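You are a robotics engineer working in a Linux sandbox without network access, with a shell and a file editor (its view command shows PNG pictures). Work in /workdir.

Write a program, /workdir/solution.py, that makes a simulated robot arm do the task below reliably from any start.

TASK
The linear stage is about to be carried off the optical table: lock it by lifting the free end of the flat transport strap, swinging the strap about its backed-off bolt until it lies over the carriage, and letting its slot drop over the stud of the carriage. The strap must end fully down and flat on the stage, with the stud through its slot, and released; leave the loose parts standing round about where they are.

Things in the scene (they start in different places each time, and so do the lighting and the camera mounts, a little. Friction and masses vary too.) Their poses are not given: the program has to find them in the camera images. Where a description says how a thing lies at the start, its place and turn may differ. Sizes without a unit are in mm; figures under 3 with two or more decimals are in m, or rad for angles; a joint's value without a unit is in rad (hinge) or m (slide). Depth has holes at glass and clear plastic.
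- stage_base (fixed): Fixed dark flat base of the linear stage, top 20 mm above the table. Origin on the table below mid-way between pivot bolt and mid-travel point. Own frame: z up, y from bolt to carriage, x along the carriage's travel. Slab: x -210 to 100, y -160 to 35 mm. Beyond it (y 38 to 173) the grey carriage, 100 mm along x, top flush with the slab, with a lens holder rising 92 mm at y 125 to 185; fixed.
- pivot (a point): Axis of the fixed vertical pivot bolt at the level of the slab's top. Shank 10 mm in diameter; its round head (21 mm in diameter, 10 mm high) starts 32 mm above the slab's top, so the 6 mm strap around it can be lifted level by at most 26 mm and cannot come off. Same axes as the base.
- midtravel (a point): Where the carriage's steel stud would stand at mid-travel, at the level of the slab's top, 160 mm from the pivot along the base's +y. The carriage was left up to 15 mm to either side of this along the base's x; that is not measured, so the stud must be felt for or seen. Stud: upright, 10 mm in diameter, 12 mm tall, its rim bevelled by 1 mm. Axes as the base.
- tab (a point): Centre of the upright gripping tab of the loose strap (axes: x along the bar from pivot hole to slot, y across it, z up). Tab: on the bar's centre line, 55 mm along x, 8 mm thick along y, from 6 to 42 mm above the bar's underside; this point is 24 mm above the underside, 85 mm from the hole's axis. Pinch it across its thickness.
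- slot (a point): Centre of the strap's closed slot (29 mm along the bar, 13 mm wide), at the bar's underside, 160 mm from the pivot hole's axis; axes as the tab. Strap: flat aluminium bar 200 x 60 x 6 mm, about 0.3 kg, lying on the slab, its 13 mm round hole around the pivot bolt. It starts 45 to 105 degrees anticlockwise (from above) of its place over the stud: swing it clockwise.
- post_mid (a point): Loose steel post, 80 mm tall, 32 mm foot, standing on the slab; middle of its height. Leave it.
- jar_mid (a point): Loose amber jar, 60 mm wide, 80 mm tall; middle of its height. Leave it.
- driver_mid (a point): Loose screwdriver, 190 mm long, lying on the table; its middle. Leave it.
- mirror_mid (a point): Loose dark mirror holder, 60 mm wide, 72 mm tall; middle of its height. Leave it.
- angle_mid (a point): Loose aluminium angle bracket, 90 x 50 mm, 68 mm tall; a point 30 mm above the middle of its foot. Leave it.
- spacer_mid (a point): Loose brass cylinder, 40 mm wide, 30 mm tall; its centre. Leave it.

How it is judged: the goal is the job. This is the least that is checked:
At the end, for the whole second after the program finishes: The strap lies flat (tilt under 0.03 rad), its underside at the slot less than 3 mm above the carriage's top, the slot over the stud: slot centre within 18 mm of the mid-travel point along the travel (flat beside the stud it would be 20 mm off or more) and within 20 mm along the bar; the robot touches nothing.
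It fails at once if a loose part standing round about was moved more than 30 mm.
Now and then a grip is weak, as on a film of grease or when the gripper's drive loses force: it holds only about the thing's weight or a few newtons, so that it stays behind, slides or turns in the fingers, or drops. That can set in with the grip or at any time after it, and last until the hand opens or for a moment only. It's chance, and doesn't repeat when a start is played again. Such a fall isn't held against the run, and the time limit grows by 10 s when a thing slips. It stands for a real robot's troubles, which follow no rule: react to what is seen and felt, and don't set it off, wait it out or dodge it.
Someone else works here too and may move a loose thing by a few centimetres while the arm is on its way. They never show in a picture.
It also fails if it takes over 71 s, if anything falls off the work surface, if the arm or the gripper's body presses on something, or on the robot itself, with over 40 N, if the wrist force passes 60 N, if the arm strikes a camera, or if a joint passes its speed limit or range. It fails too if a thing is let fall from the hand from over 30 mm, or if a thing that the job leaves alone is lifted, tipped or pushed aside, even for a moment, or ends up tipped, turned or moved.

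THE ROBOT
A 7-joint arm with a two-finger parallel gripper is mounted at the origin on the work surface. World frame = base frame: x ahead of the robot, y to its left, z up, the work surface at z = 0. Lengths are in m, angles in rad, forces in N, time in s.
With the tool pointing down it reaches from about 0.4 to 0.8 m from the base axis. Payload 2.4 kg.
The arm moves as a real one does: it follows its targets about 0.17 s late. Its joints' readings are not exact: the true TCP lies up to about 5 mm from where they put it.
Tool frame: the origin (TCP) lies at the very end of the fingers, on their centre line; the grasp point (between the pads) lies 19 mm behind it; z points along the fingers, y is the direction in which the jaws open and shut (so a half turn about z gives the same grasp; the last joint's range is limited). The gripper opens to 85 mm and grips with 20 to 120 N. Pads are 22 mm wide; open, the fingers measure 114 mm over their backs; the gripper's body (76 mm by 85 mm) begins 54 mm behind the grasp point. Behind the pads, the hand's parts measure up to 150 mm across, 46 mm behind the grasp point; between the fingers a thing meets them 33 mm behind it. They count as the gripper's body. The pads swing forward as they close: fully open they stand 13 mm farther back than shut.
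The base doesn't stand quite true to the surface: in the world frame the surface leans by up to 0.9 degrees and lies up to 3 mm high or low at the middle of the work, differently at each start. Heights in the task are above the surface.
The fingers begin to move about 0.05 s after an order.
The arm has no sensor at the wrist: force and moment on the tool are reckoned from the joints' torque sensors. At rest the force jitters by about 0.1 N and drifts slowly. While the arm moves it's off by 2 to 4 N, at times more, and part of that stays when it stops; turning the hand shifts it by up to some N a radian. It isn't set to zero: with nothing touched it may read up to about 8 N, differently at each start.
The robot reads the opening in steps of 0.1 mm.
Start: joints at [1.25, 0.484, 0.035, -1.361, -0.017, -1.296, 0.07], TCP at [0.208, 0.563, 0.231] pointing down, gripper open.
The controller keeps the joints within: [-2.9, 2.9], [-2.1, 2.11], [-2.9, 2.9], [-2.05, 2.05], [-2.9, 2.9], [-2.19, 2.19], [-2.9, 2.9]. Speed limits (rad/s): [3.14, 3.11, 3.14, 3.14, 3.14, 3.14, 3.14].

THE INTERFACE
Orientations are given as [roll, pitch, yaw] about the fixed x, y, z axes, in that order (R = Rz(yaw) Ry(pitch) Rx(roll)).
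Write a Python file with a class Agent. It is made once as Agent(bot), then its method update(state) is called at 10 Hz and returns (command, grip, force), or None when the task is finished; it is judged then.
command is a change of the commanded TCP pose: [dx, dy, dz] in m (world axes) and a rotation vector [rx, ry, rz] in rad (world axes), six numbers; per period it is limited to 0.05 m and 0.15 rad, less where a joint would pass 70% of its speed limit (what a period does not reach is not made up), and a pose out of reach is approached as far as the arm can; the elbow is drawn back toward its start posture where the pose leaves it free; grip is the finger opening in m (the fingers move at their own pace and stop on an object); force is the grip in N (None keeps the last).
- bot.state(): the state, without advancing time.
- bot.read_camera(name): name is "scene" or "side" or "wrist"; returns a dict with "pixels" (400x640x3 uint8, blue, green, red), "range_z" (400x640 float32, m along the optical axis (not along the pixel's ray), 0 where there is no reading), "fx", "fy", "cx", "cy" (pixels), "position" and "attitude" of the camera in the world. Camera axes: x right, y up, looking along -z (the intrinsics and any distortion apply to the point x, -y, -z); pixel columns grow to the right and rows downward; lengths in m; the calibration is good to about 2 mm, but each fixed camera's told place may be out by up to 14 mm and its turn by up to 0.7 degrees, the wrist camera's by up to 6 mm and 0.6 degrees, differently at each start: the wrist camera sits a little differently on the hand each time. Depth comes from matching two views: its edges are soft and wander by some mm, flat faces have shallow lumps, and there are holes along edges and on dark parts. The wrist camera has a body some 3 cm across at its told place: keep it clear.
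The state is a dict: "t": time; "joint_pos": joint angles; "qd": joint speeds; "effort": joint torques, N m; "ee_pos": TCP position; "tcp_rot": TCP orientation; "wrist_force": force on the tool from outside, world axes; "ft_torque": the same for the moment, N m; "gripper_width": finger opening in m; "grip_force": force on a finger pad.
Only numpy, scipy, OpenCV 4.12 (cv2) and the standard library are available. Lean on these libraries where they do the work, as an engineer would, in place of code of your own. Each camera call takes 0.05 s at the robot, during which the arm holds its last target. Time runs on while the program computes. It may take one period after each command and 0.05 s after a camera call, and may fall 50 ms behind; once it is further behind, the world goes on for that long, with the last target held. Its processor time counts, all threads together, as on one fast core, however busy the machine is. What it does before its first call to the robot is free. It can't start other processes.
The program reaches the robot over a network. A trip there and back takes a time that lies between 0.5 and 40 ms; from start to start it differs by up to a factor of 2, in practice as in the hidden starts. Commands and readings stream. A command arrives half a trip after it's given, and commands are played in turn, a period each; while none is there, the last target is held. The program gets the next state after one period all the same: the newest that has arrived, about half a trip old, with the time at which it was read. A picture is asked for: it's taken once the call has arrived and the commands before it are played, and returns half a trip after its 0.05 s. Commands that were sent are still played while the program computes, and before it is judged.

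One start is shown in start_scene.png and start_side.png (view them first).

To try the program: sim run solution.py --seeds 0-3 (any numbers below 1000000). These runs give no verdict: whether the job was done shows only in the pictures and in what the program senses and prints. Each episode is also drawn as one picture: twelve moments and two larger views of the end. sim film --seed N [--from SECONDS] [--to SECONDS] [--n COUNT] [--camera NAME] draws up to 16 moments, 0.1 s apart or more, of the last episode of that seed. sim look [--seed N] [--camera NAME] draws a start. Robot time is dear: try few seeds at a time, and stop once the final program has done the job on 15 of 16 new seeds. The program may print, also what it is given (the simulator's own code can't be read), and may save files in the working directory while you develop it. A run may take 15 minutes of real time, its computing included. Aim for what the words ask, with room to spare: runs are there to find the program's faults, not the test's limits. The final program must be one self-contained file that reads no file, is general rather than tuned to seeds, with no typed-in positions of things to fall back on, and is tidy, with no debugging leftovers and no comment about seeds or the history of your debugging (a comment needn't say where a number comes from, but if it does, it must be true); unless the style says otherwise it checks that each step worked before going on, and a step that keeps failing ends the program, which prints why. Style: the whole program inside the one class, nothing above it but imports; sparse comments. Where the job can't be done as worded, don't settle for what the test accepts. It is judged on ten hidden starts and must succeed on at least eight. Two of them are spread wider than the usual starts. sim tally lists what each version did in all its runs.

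View /workdir/start_scene.png

View /workdir/start_side.png

```bash
cd /workdir; ls -la; sim --help; sim run --help; sim look --help; sim film --help; nproc; python3 -c "import numpy, scipy, cv2; print(numpy.__version__, scipy.__version__, cv2.__version__)"; python3 -c "import matplotlib"
```

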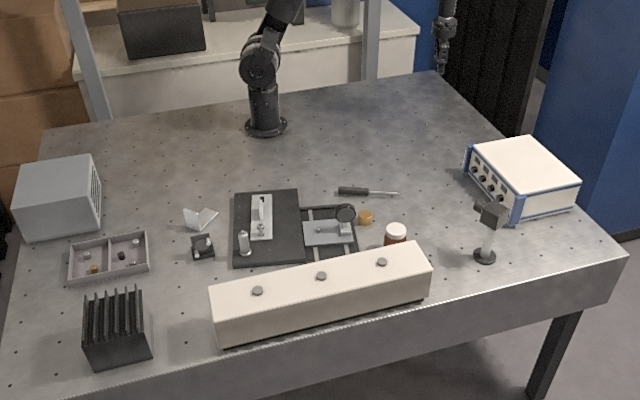

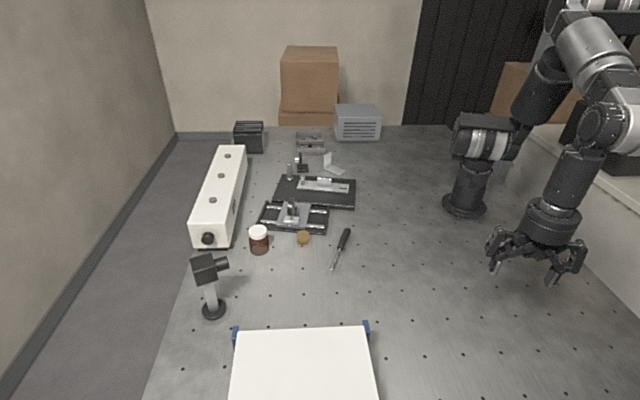

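```text
total 688
drwxr-xr-x  3 agent agent   4096 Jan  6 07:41 .
drwxr-xr-x 23 root  root    4096 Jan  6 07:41 ..
drwxr-xr-x  2 agent agent   4096 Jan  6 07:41 pics
-rw-r--r--  1 agent agent 342152 Jan  1  1970 start_scene.png
-rw-r--r--  1 agent agent 347337 Jan  1  1970 start_side.png
usage: sim [-h] {run,look,film,tally} ...

positional arguments:
  {run,look,film,tally}

options:
  -h, --help            show this help message and exit
usage: sim run [-h] [--seeds SEEDS] [--film] program

positional arguments:
  program

options:
  -h, --help     show this help message and exit
  --seeds SEEDS
  --film
usage: sim look [-h] [--seed SEED] [--camera CAMERA]

options:
  -h, --help       show this help message and exit
  --seed SEED
  --camera CAMERA
usage: sim film [-h] [--seed SEED] [--from START] [--to STOP] [--n N]
                [--camera CAMERA]

options:
  -h, --help       show this help message and exit
  --seed SEED
  --from START
  --to STOP
  --n N
  --camera CAMERA
4
2.3.5 1.16.1 4.12.0
Traceback (most recent call last):
  File "<string>", line 1, in <module>
    import matplotlib
ModuleNotFoundError: No module named 'matplotlib'
```

```bash
cd /workdir; for s in 1 2 3; do sim look --seed $s --camera scene; done; sim look --seed 1 --camera wrist; ls pics; sim tally
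```

```text
picture: /workdir/pics/look_1.png
picture: /workdir/pics/look_2.png
picture: /workdir/pics/look_3.png
picture: /workdir/pics/look_4.png
look_1.png
look_2.png
look_3.png
look_4.png
no runs yet
```

View /workdir/pics/look_1.png

View /workdir/pics/look_2.png

View /workdir/pics/look_3.png

View /workdir/pics/look_4.png

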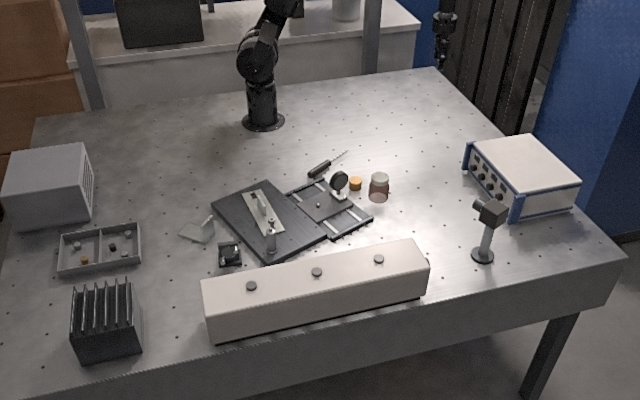

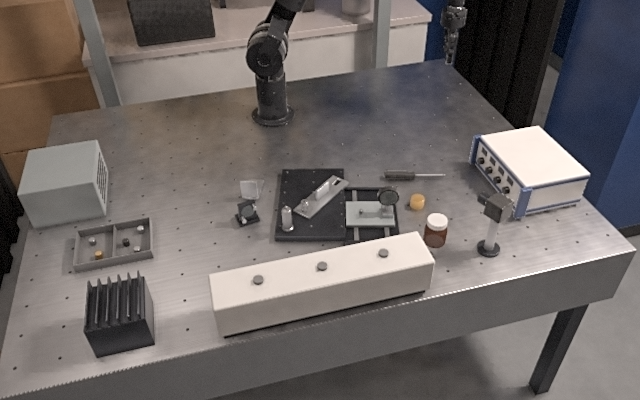

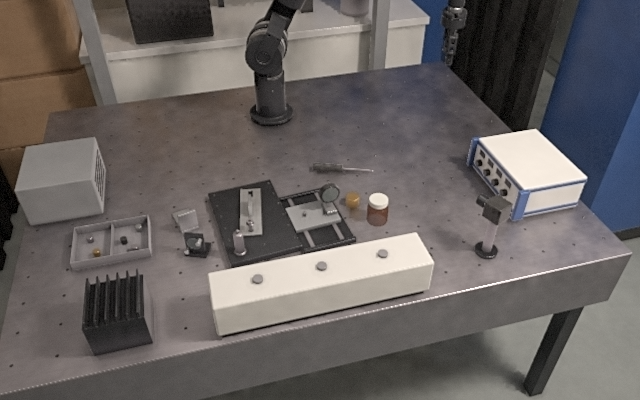

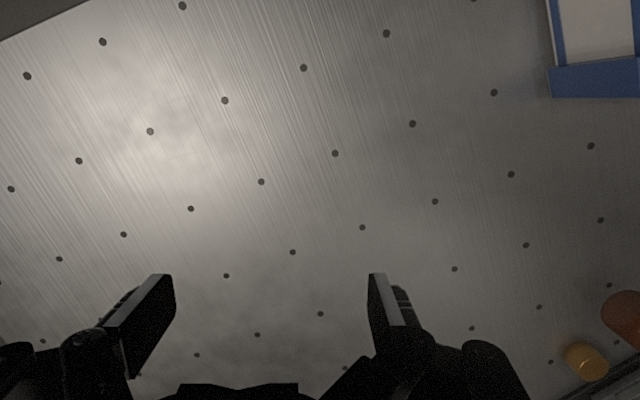

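```bash
cd /workdir; mkdir -p data; cat > probe0.py <<'E'
import numpy as np, pickle, time
class Agent:
    def __init__(s, bot):
        s.bot=bot
    def update(s, st):
        d={'st':st}
        for n in ('scene','side','wrist'):
            d[n]=s.bot.read_camera(n)
        print(st)
        for n in ('scene','side','wrist'):
            print(n,{k:v for k,v in d[n].items() if k not in('pixels','range_z')})
        pickle.dump(d,open('data/p0_%d.pkl'%int(time.time()*10),'wb'))
        return None
E
sim run probe0.py --seeds 1; ls data
```

```text
seed 1: ran (1.46 s)
  peaks (forces smoothed over 0.04 s; joint_speed as a share of its limit): {'wrist_N': 0.03, 'joint_speed': 0.0}
  printed:
    {'t': 0.0, 'joint_pos': array([ 1.24973047,  0.48551642,  0.03537428, -1.36186479, -0.01700779,
           -1.29650649,  0.07009919]), 'qd': array([-2.53218290e-03, -9.84286718e-05,  3.39789567e-03,  2.49975560e-03,
            1.79921647e-03,  2.33577503e-03,  1.41281056e-03]), 'effort': array([  0.25758056, -35.01639505,  -0.80051894,  15.78117984,
            -0.61401275,   0.70597955,  -0.09721216]), 'ee_pos': array([0.208216  , 0.56225561, 0.23030612]), 'tcp_rot': array([-3.14158919e+00,  2.00325009e-03,  1.21616974e+00]), 'wrist_force': array([-0.26579029, -3.5791317 , -0.94014186]), 'ft_torque': array([-0.15168234,  0.04975977, -0.16232103]), 'grip_force': 0.0, 'gripper_width': 0.085422}
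    scene {'fx': 539.5595179606318, 'fy': 539.5595179606318, 'cx': 318.74882815026336, 'cy': 196.84365231969917, 'position': array([ 1.70975589, -0.28561563,  1.0034787 ]), 'attitude': array([ 0.90095788, -0.00726304,  1.29134365])}
    side {'fx': 330.45186964779, 'fy': 330.45186964779, 'cx': 315.50498618404475, 'cy': 200.46272160074662, 'position': array([0.63669465, 0.98030959, 0.72593983]), 'attitude': array([9.57919989e-01, 2.81642710e-03, 3.05604971e+00])}
    wrist {'fx': 332.9411405943021, 'fy': 332.9411405943021, 'cx': 318.06516296581924, 'cy': 204.03572525291094, 'position': array([0.25298604, 0.63026298, 0.37164484]), 'attitude': array([-0.31979262,  0.00086432, -0.3555025 ])}
1 run
p0_17992214025.pkl
```

```bash
cd /workdir; cat > viz.py <<'E'
import numpy as np, cv2, pickle
from scipy.spatial.transform import Rotation as Rot
def cloud(c):
    R=Rot.from_euler('xyz',c['attitude']).as_matrix()
    v,u=np.mgrid[:400,:640]; z=c['range_z']
    P=np.stack([(u-c['cx'])/c['fx']*z,-(v-c['cy'])/c['fy']*z,-z],-1)
    return P@R.T+c['position'], z>0
def hmap(c,lo=-0.01,hi=0.07):
    P,ok=cloud(c)
    im=cv2.applyColorMap(np.clip((P[...,2]-lo)/(hi-lo)*255,0,255).astype(np.uint8),cv2.COLORMAP_TURBO)
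    im[~ok]=0
    return im
E
python3 -c "
from viz import *
import glob
d=pickle.load(open(glob.glob('data/p0*')[0],'rb'))
cv2.imwrite('pics/a.png',np.vstack([np.hstack([d[n]['pixels'],hmap(d[n])]) for n in ('scene','side','wrist')]))
"
```

View /workdir/pics/a.png

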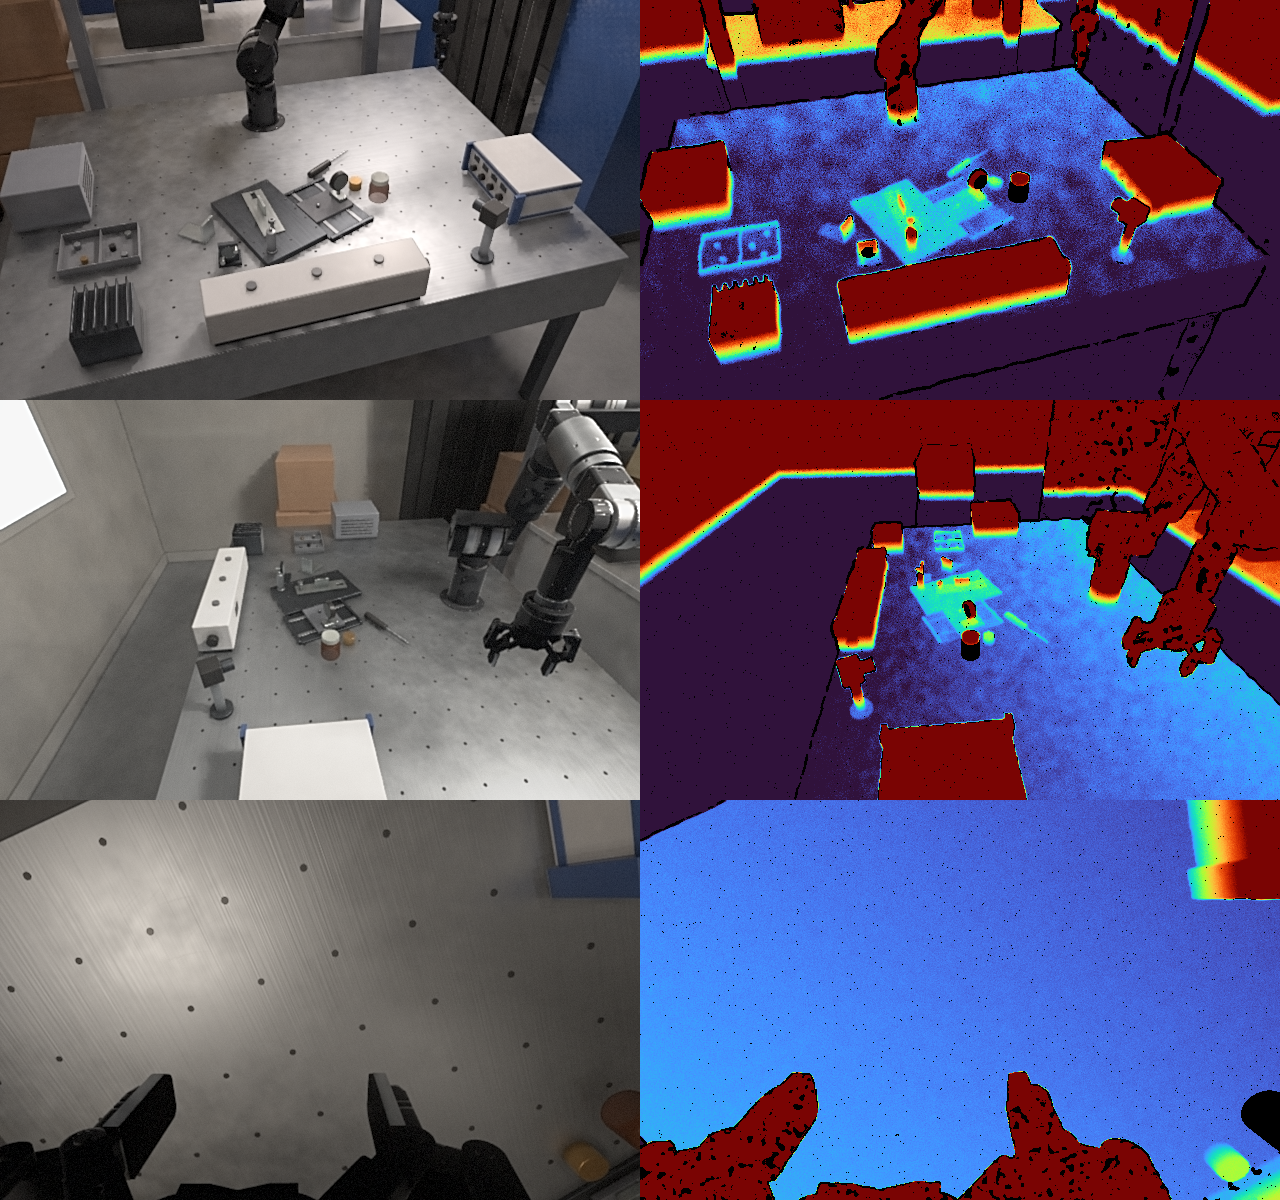

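```bash
cd /workdir; cat > coarse.py <<'E'
from viz import *
import glob,time
def plane(P,z0,tols):
    co=np.array([0,0,z0])
    A=np.c_[P[:,:2],np.ones(len(P))]
    for t in tols:
        m=np.abs(P[:,2]-A@co)<t
        co=np.linalg.lstsq(A[m],P[m,2],rcond=None)[0]
    return co
def coarse(cams):
    res=.005; x0,y0=.1,-.6; n=(170,240)
    S=np.zeros(n);N=np.zeros(n)
    for c in cams:
        P,ok=cloud(c);P=P[ok]
        P=P[(P[:,0]>x0)&(P[:,0]<x0+res*n[0])&(np.abs(P[:,1])<.6)]
        co=plane(P[::7],0,(.03,.012,.006,.004))
        h=P[:,2]-P[:,:2]@co[:2]-co[2]
        i=((P[:,0]-x0)/res).astype(int)*n[1]+((P[:,1]-y0)/res).astype(int)
        m=(h>-.015)&(h<.034)
        S+=np.bincount(i[m],h[m],n[0]*n[1]).reshape(n);N+=np.bincount(i[m],None,n[0]*n[1]).reshape(n)
    H=S/np.maximum(N,1)
    F=np.where(N>0,np.clip((H-.010)/.006,-1,1),0).astype(np.float32)
    best=None
    g=np.mgrid[-56:57,-56:57]*res
    for a in np.radians(np.arange(0,360,4)):
        x=g[0]*np.cos(a)+g[1]*np.sin(a);y=-g[0]*np.sin(a)+g[1]*np.cos(a)
        T=np.zeros(x.shape,np.float32)
        T[(x>-.235)&(x<.125)&(y>-.185)&(y<.035)]=-1
        T[(x>-.21)&(x<.1)&(y>-.16)&(y<.035)]=1
        T[(abs(x)<.05)&(y>.035)&(y<.173)]=1
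        r=cv2.filter2D(F,-1,T,borderType=cv2.BORDER_CONSTANT)
        k=np.unravel_index(r.argmax(),r.shape)
        if best is None or r[k]>best[0]: best=(r[k],x0+(k[0]+.5)*res,y0+(k[1]+.5)*res,a,np.abs(T).sum())
    return best,H
if __name__=='__main__':
    d=pickle.load(open(glob.glob('data/p0*')[0],'rb'))
    t=time.time();b,H=coarse([d['scene'],d['side']]);print(b,time.time()-t)
    cv2.imwrite('pics/a.png',cv2.resize(cv2.applyColorMap(np.clip(H/.035*255,0,255).astype(np.uint8),cv2.COLORMAP_TURBO),None,fx=4,fy=4,interpolation=0))
E
python3 coarse.py
```

View /workdir/pics/a.png

```text
(np.float32(3096.9382), np.float64(0.5775), np.float64(-0.02749999999999997), np.float64(0.3490658503988659), np.float32(3722.0)) 0.2596621513366699
```

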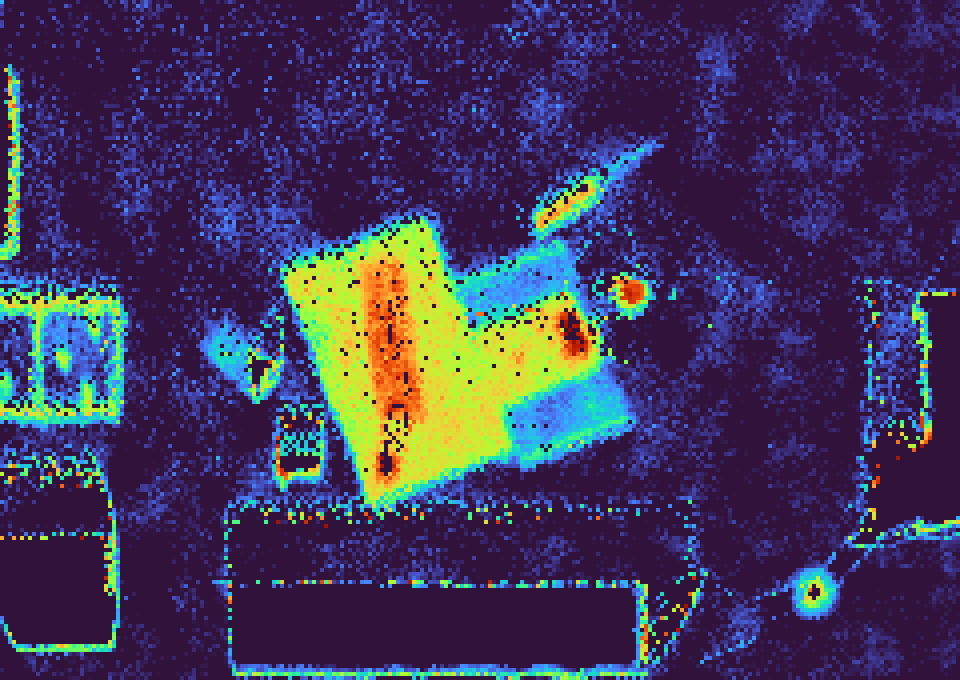

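```bash
cd /workdir; cat > probe1.py <<'E'
import numpy as np, pickle, time, cv2
from scipy.spatial.transform import Rotation as Rot
E
sed -n '/^def cloud/,/^def hmap/p' viz.py | head -n -1 >> probe1.py
sed -n '/^def plane/,/^if __name/p' coarse.py | head -n -1 >> probe1.py
cat >> probe1.py <<'E'
class Agent:
    def __init__(s, bot):
        s.bot=bot; s.g=s.run(); s.grip=.085; s.log=[]
    def update(s, st):
        s.st=st; s.log.append(st)
        c=next(s.g,None)
        return None if c is None else (c,s.grip,40)
    def move(s,p,yaw,v=.35,w=1.0):
        R=Rot.from_euler('xyz',[np.pi,0,yaw])
        d=np.r_[p-s.p,(R*s.R.inv()).as_rotvec()]
        n=int(np.ceil(15*max(np.linalg.norm(d[:3])/v,np.linalg.norm(d[3:])/w,.3)))
        u=np.linspace(0,1,n+1);u=u*u*(3-2*u)
        for k in np.diff(u): yield d*k
        s.p=np.array(p);s.R=R
        for i in range(5): yield np.zeros(6)
        print(round(s.st['t'],2),'err',np.round((s.st['ee_pos']-p)*1e3,2),np.round((Rot.from_euler('xyz',s.st['tcp_rot'])*R.inv()).as_rotvec(),4),s.st['joint_pos'].round(2),s.st['wrist_force'].round(1))
    def run(s):
        s.p=s.st['ee_pos'].copy();s.R=Rot.from_euler('xyz',s.st['tcp_rot'])
        D={'fixed':[s.bot.read_camera(n) for n in('scene','side')],'views':[]}
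        b,_=coarse(D['fixed']);print(b);D['b']=b
        o=np.array(b[1:3]);a=b[3];a=(a+np.pi)%(2*np.pi)-np.pi
        W=lambda x,y,z:np.r_[o+x*np.array([np.cos(a),np.sin(a)])+y*np.array([-np.sin(a),np.cos(a)]),z]
        for p,yaw in [(W(-.04,-.02,.22),a),(W(-.085,-.05,.11),a-.26),(W(-.06,.06,.10),a),(W(0,.005,.10),a-np.pi/2),(W(0,.06,.13),a-np.pi/2)]:
            yield from s.move(p,yaw)
            D['views'].append((s.st,s.bot.read_camera('wrist')))
        s.grip=.008
        for i in range(12): yield np.zeros(6); print(s.st['gripper_width'],end=' ')
        D['views'].append((s.st,s.bot.read_camera('wrist')))
        D['log']=s.log
        pickle.dump(D,open('data/p1_%d.pkl'%int(time.time()*10),'wb'))
E
sim run probe1.py --seeds 1-3; ls data pics
```

```text
seed 1: ran (12.75 s, 0.23 s of it while the program computed)
  peaks (forces smoothed over 0.04 s; joint_speed as a share of its limit): {'wrist_N': 1.36, 'joint_speed': 0.27}
  printed:
    (np.float32(3096.9382), np.float64(0.5775), np.float64(-0.02749999999999997), np.float64(0.3490658503988659), np.float32(3722.0))
    3.93 err [0.62 0.8  1.23] [ 0.0007 -0.002   0.0008] [ 0.14  0.45 -0.26 -1.47  0.12 -1.23 -0.48] [-2.  -0.8 -2.4]
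    5.09 err [0.43 0.7  0.9 ] [ 0.0005 -0.0018  0.0003] [ 0.04  0.51 -0.24 -1.68  0.14 -0.96 -0.33] [-2.9 -3.3  0.6]
    6.14 err [0.25 0.28 0.88] [ 0.0004 -0.0017 -0.0002] [ 0.19  0.45 -0.13 -1.79  0.07 -0.9  -0.32] [-3.5 -3.5 -1.1]
    9.09 err [0.27 0.38 1.02] [-0.0017 -0.0002 -0.0001] [ 0.19  0.63 -0.25 -1.53  0.17 -1.01  1.12] [-5.9  1.2 -0.7]
    10.14 err [-0.    0.6   0.56] [-0.002   0.0004  0.0005] [ 0.25  0.54 -0.18 -1.58  0.11 -1.04  1.25] [-6.2 -0.2 -0.9]
    0.079488 0.065826 0.051059999999999994 0.035604 0.019733999999999998 0.008142 0.008003999999999999 0.008003999999999999 0.008003999999999999 0.008003999999999999 0.008003999999999999 0.008003999999999999 
seed 2: ran (12.34 s, 0.23 s of it while the program computed)
  peaks (forces smoothed over 0.04 s; joint_speed as a share of its limit): {'wrist_N': 1.38, 'joint_speed': 0.25}
  printed:
    (np.float32(3072.6475), np.float64(0.5975), np.float64(0.0675), np.float64(6.003932626860494), np.float32(3720.0))
    3.52 err [0.28 0.9  0.6 ] [-0.0001 -0.0006  0.0007] [ 0.36  0.47 -0.28 -1.45  0.13 -1.24  0.35] [ 0.3 -3.1 -2.8]
    4.68 err [0.4  0.61 0.28] [-0.0004 -0.0006  0.0003] [ 0.35  0.48 -0.26 -1.74  0.15 -0.94  0.57] [ 0.3 -0.3 -1.1]
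    5.73 err [-0.27  0.24  0.03] [-0.0008 -0.0002  0.0003] [ 0.38  0.58 -0.09 -1.57  0.06 -0.99  0.54] [-2.6 -1.6 -2.4]
    8.68 err [0.22 0.39 0.41] [-0.0008  0.0006  0.    ] [ 0.32  0.68 -0.22 -1.44  0.16 -1.04  1.92] [-2.1 -0.3 -4. ]
    9.73 err [0.82 0.81 0.9 ] [-0.0007 -0.0011  0.0006] [ 0.34  0.66 -0.13 -1.36  0.09 -1.13  2.05] [-3.  -0.5 -2.3]
    0.079488 0.065826 0.051059999999999994 0.035604 0.019733999999999998 0.008142 0.008003999999999999 0.008003999999999999 0.008003999999999999 0.008003999999999999 0.008003999999999999 0.008003999999999999 
seed 3: ran (13.05 s, 0.23 s of it while the program computed)
  peaks (forces smoothed over 0.04 s; joint_speed as a share of its limit): {'wrist_N': 1.37, 'joint_speed': 0.27}
  printed:
    (np.float32(3070.5366), np.float64(0.6025), np.float64(-0.10249999999999998), np.float64(0.13962634015954636), np.float32(3720.0))
    4.23 err [0.39 0.78 1.21] [ 0.0004 -0.0015  0.0007] [ 0.    0.51 -0.25 -1.38  0.13 -1.26 -0.39] [0.5 0.2 0.8]
    5.38 err [0.42 0.65 0.89] [ 0.     -0.0018  0.0004] [-0.08  0.56 -0.22 -1.61  0.14 -0.99 -0.23] [ 2.7 -0.4 -0.7]
    6.44 err [0.16 0.22 0.94] [-0.     -0.0018 -0.0001] [ 0.05  0.52 -0.11 -1.68  0.07 -0.94 -0.22] [ 2.2 -0.1  1.6]
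    9.39 err [0.2 0.4 1. ] [-0.0017  0.0002  0.0001] [ 0.04  0.68 -0.22 -1.42  0.16 -1.05  1.22] [-1.  -0.8 -0.4]
    10.44 err [-0.04  0.64  0.58] [-0.002   0.0008  0.0005] [ 0.09  0.6  -0.15 -1.46  0.1  -1.08  1.35] [-0.7 -1.9 -0.7]
    0.079488 0.065826 0.051059999999999994 0.035604 0.019733999999999998 0.008142 0.008003999999999999 0.008003999999999999 0.008003999999999999 0.008003999999999999 0.008003999999999999 0.008003999999999999 
seed 1 drawn, picture: /workdir/pics/film_4_1.png
seed 2 drawn, picture: /workdir/pics/film_4_2.png
seed 3 drawn, picture: /workdir/pics/film_4_3.png
3 run
data:
p0_17992214025.pkl
p1_17992214860.pkl
p1_17992214866.pkl
p1_17992214877.pkl

pics:
a.png
film_4_1.png
film_4_2.png
film_4_3.png
look_1.png
look_2.png
look_3.png
look_4.png
```

```bash
cd /workdir; python3 -c "
from viz import *
import glob
for k,f in enumerate(sorted(glob.glob('data/p1*'))):
    d=pickle.load(open(f,'rb'))
    cv2.imwrite('pics/v%d.png'%k,np.vstack([np.hstack([c['pixels'],hmap(c,0.01,0.07)]) for s,c in d['views'][:4]]))
    print(d['b'])
"
```

View /workdir/pics/v0.png

View /workdir/pics/v1.png

View /workdir/pics/v2.png

```text
(np.float32(3096.9382), np.float64(0.5775), np.float64(-0.02749999999999997), np.float64(0.3490658503988659), np.float32(3722.0))
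(np.float32(3070.5366), np.float64(0.6025), np.float64(-0.10249999999999998), np.float64(0.13962634015954636), np.float32(3720.0))
(np.float32(3072.6475), np.float64(0.5975), np.float64(0.0675), np.float64(6.003932626860494), np.float32(3720.0))
```

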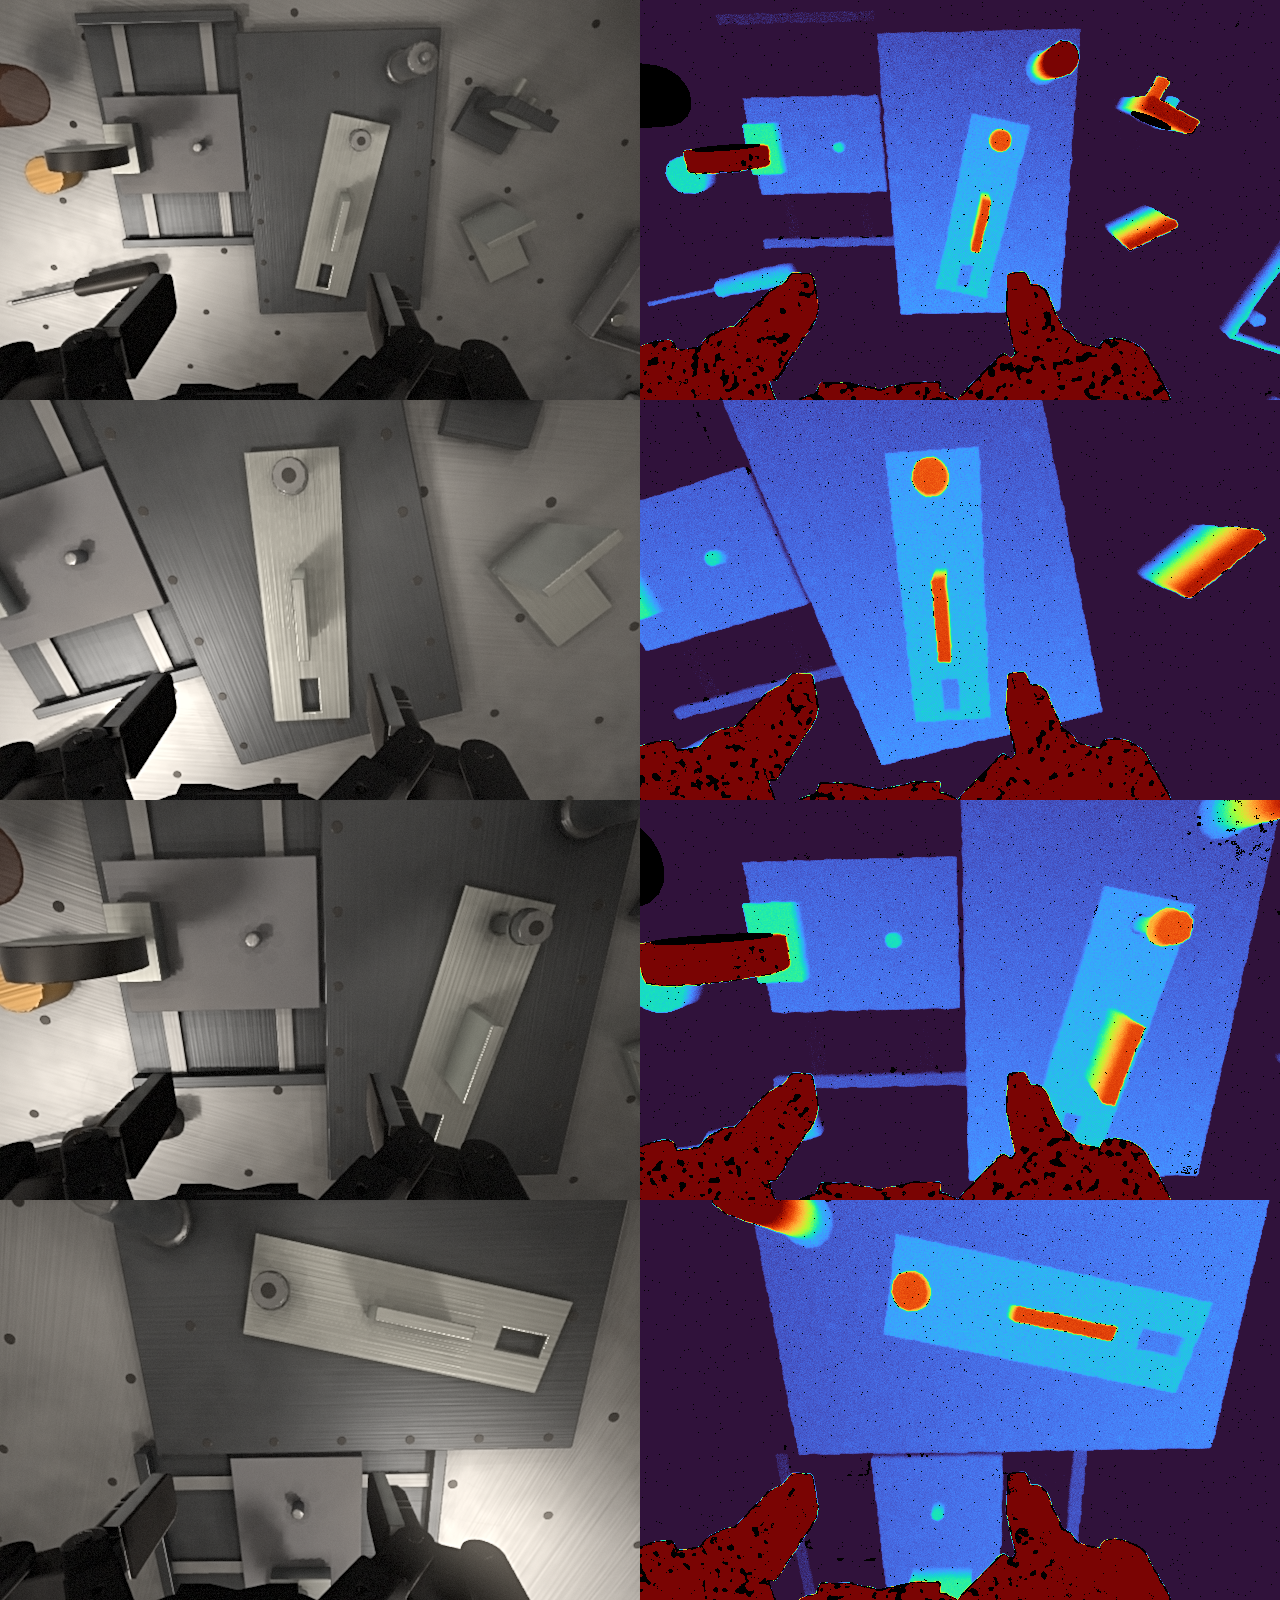

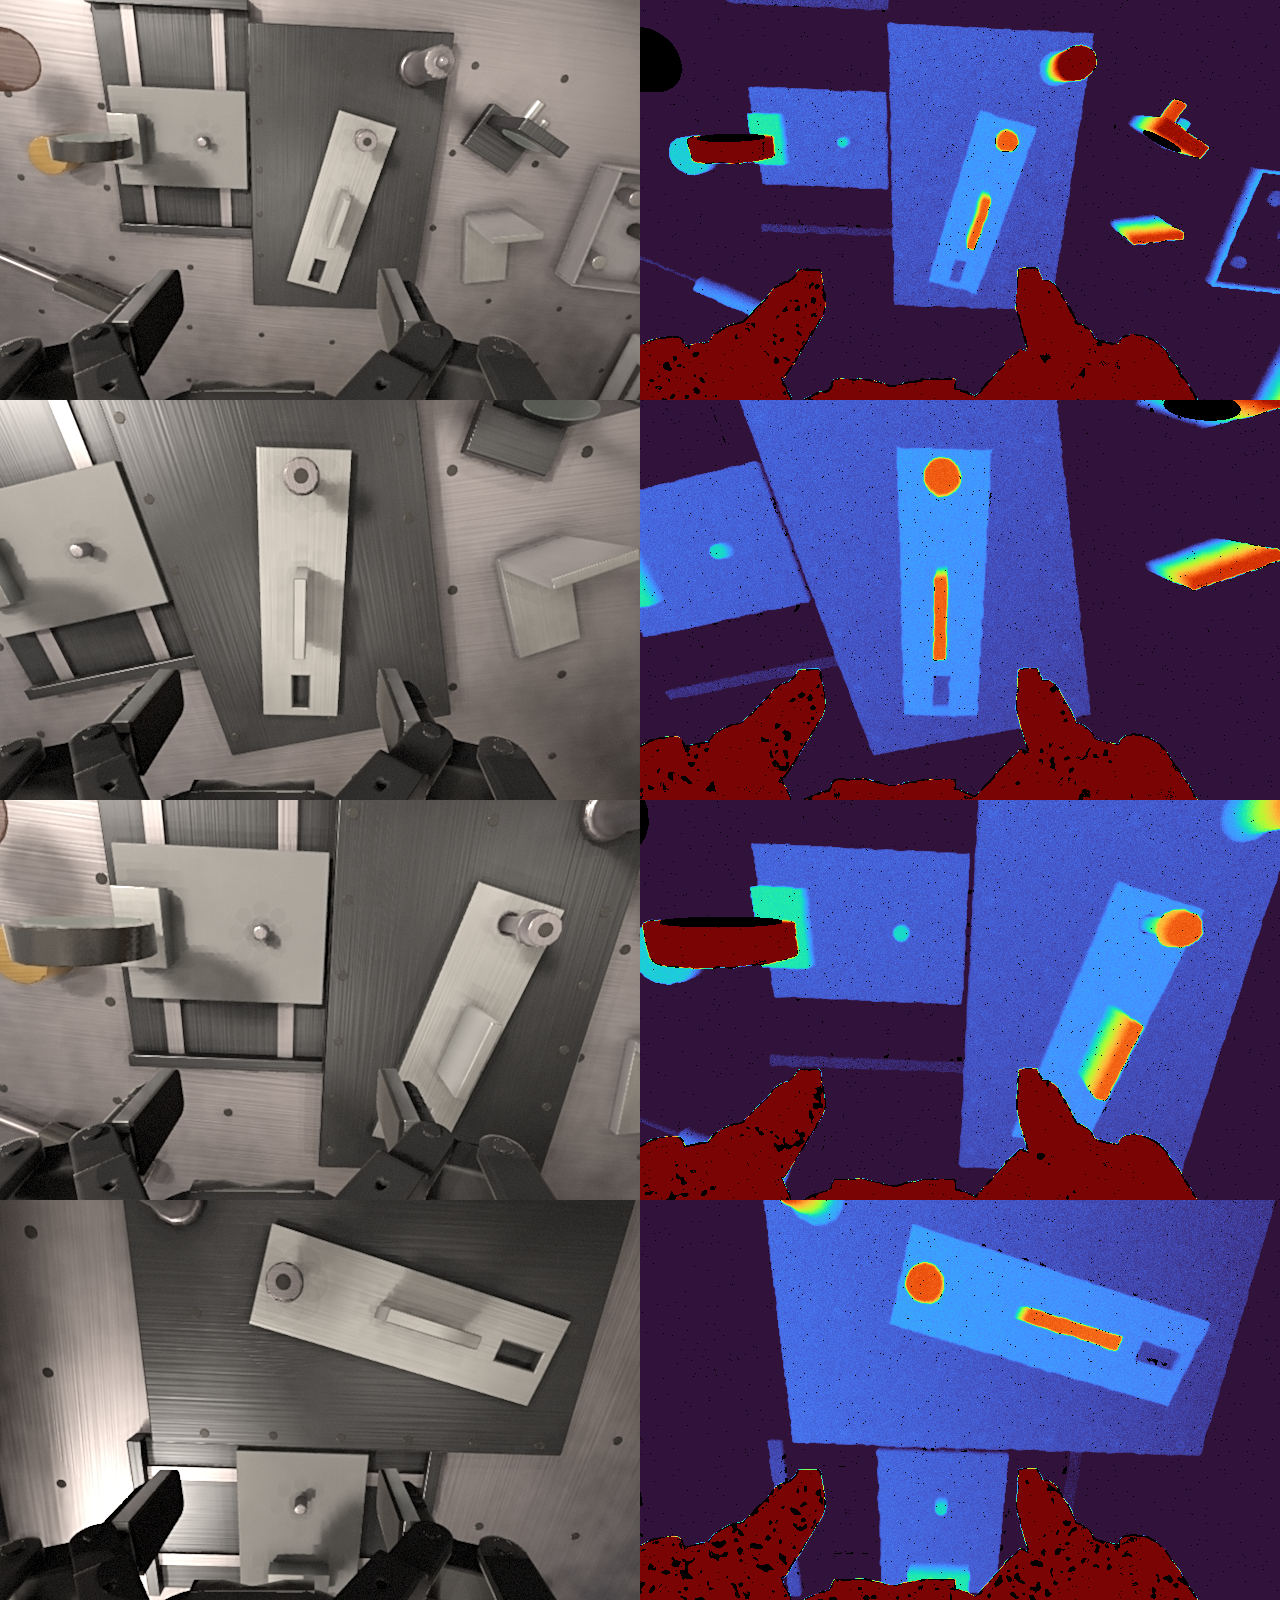

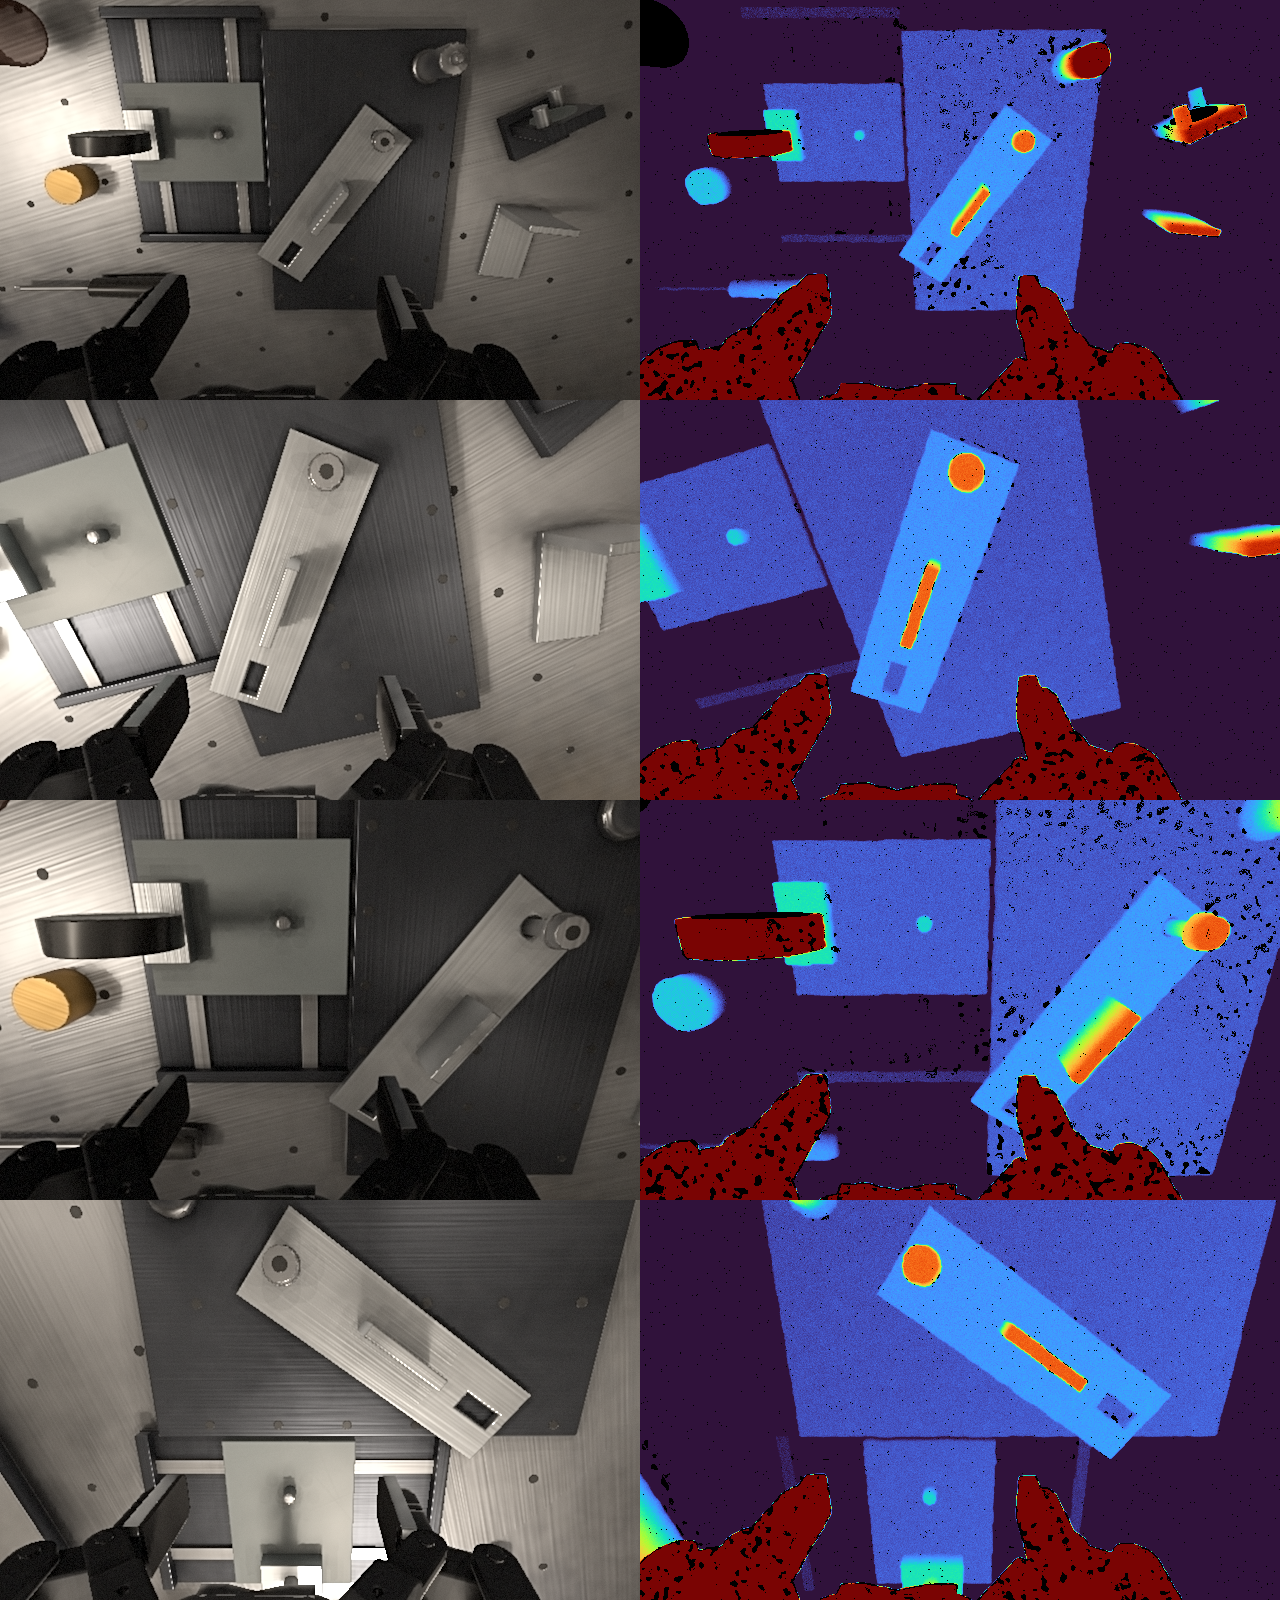

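```bash
cd /workdir; cat > ana.py <<'E'
from viz import *
from coarse import plane
import glob
np.set_printoptions(precision=2,suppress=True,linewidth=170)
for f in sorted(glob.glob('data/p1*')):
    d=pickle.load(open(f,'rb')); b=d['b']; o=np.array(b[1:3]); a=b[3]
    B=np.array([[np.cos(a),-np.sin(a)],[np.sin(a),np.cos(a)]])
    print(f)
    ims=[]
    for st,c in d['views']:
        P,ok=cloud(c); L=(P[...,:2]-o)@B
        m=ok&(L[...,0]>-.2)&(L[...,0]<.09)&(L[...,1]>-.15)&(L[...,1]<.025)
        z0=np.percentile(P[m][:,2],35)
        co=plane(P[m][::5],z0,(.004,.003,.002,.0015))
        h=P[...,2]-P[...,:2]@co[:2]-co[2]
        res=h[m&(abs(h)<.003)].std()
        out=[]
        for cen,lo,hi in(((0,-.08),.039,.05),((0,.08),.009,.016)):
            k=ok&(np.linalg.norm(L-cen,axis=-1)<.028)&(h>lo)&(h<hi)
            if k.sum()<10: out.append(np.full(4,np.nan)); continue
            out.append(np.r_[P[k][:,:2].mean(0),np.median(h[k]),np.ptp(P[k][:,:2],axis=0).mean()]*1e3)
        dd=out[1]-out[0]
        print('yaw %.2f'%st['tcp_rot'][2],'n',co[:2]*1e3,'z %.1f'%((o@co[:2]+co[2])*1e3),'sd %.2f'%(res*1e3),out[0],out[1],'len %.2f ang %.2f'%(np.hypot(*dd[:2]),np.degrees(np.arctan2(dd[1],dd[0]))))
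    for st,c in (d['views'][0],d['views'][-1]):
        P,ok=cloud(c); R=Rot.from_euler('xyz',st['tcp_rot']).as_matrix()
        T=((P-st['ee_pos'])@R)[ok]; T=T[(T[:,2]<.02)]*1e3
        print('cam',(c['position']-st['ee_pos'])@R*1e3)
        for i,j in((1,2),(0,2)):
            im=np.zeros((400,640,3),np.uint8)
            u=(T[:,i]*4+320).astype(int);v=(T[:,j]*4+340).astype(int);k=(u>=0)&(u<640)&(v>=0)&(v<400)
            im[v[k],u[k]]=255; im[340]=(0,0,255);im[:,320]=(0,0,255);ims.append(im)
    cv2.imwrite('pics/f_%s.png'%f[-7:-4],np.vstack([np.hstack(ims[:2]),np.hstack(ims[2:])]))
E
python3 ana.py; ls pics
```

```text
data/p1_17992214860.pkl
yaw 0.35 n [-22.02  -3.96] z 17.1 sd 0.78 [604.14 -98.36  42.    17.56] [540.11  46.75  11.63   9.05] len 158.60 ang 113.81
yaw 0.09 n [-21.63  -2.52] z 16.8 sd 0.70 [603.88 -97.41  42.01  18.44] [540.42  48.14  11.52   9.86] len 158.78 ang 113.56
yaw 0.35 n [-21.33  -3.83] z 16.9 sd 0.69 [605.21 -96.59  41.88  18.72] [541.49  48.14  11.73   9.67] len 158.14 ang 113.76
yaw -1.22 n [-14.83  -2.11] z 17.4 sd 0.71 [610.5  -96.07  42.03  18.58] [547.27  50.34  11.81  10.13] len 159.48 ang 113.36
yaw -1.22 n [-14.39  -2.14] z 17.5 sd 0.73 [608.91 -88.39  41.6    8.99] [547.97  50.21  11.77   9.64] len 151.40 ang 113.73
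yaw -1.22 n [-14.37  -1.98] z 17.4 sd 0.74 [608.75 -88.55  41.8    9.94] [547.92  50.59  11.73   9.5 ] len 151.86 ang 113.61
cam [  79.     18.37 -141.49]
cam [  79.04   18.37 -141.5 ]
data/p1_17992214866.pkl
yaw 0.14 n [4.7 4.6] z 16.2 sd 0.79 [ 613.68 -183.57   41.88   16.89] [586.61 -25.57  11.34   8.61] len 160.31 ang 99.72
yaw -0.12 n [5.92 6.63] z 16.2 sd 0.71 [ 612.75 -182.91   42.1    18.34] [585.69 -25.44  11.56  10.55] len 159.78 ang 99.75
yaw 0.14 n [5.49 5.2 ] z 16.1 sd 0.70 [ 614.98 -181.9    41.99   19.41] [587.83 -25.33  11.76   8.91] len 158.91 ang 99.84
yaw -1.43 n [14.62  4.05] z 16.5 sd 0.71 [ 613.34 -181.53   42.06   18.05] [586.79 -24.46  11.69   9.38] len 159.31 ang 99.59
yaw -1.43 n [15.12  3.59] z 16.5 sd 0.74 [nan nan nan nan] [587.63 -23.55  11.88   9.06] len nan ang nan
yaw -1.43 n [15.19  3.49] z 16.4 sd 0.75 [nan nan nan nan] [587.66 -22.47  11.78  23.78] len nan ang nan
cam [  79.04   18.37 -141.5 ]
cam [  79.04   18.37 -141.5 ]
data/p1_17992214877.pkl
yaw -0.28 n [-3.18  0.65] z 15.6 sd 0.81 [569.56 -25.12  41.99  17.55] [615.41 126.2   11.71   8.04] len 158.11 ang 73.14
yaw -0.54 n [-3.76  1.64] z 15.2 sd 0.72 [568.96 -22.59  41.99  18.32] [614.61 129.19  11.54  10.1 ] len 158.49 ang 73.26
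yaw -0.28 n [-2.24  0.92] z 16.1 sd 0.72 [570.59 -23.08  41.93  19.59] [616.3  128.    11.8    9.24] len 157.85 ang 73.16
yaw -1.85 n [-4.53  6.03] z 15.6 sd 0.71 [574.39 -17.98  41.93  18.25] [620.49 134.37  11.43  10.22] len 159.18 ang 73.17
yaw -1.85 n [-4.06  6.04] z 15.7 sd 0.75 [nan nan nan nan] [621.31 134.32  11.54   9.27] len nan ang nan
yaw -1.85 n [-4.15  6.42] z 15.6 sd 0.74 [nan nan nan nan] [621.51 135.22  11.66  25.28] len nan ang nan
cam [  79.02   18.4  -141.48]
cam [  79.04   18.37 -141.49]
a.png
f_860.png
f_866.png
f_877.png
film_4_1.png
film_4_2.png
film_4_3.png
look_1.png
look_2.png
look_3.png
look_4.png
v0.png
v1.png
v2.png
```

View /workdir/pics/f_860.png

View /workdir/pics/f_877.png

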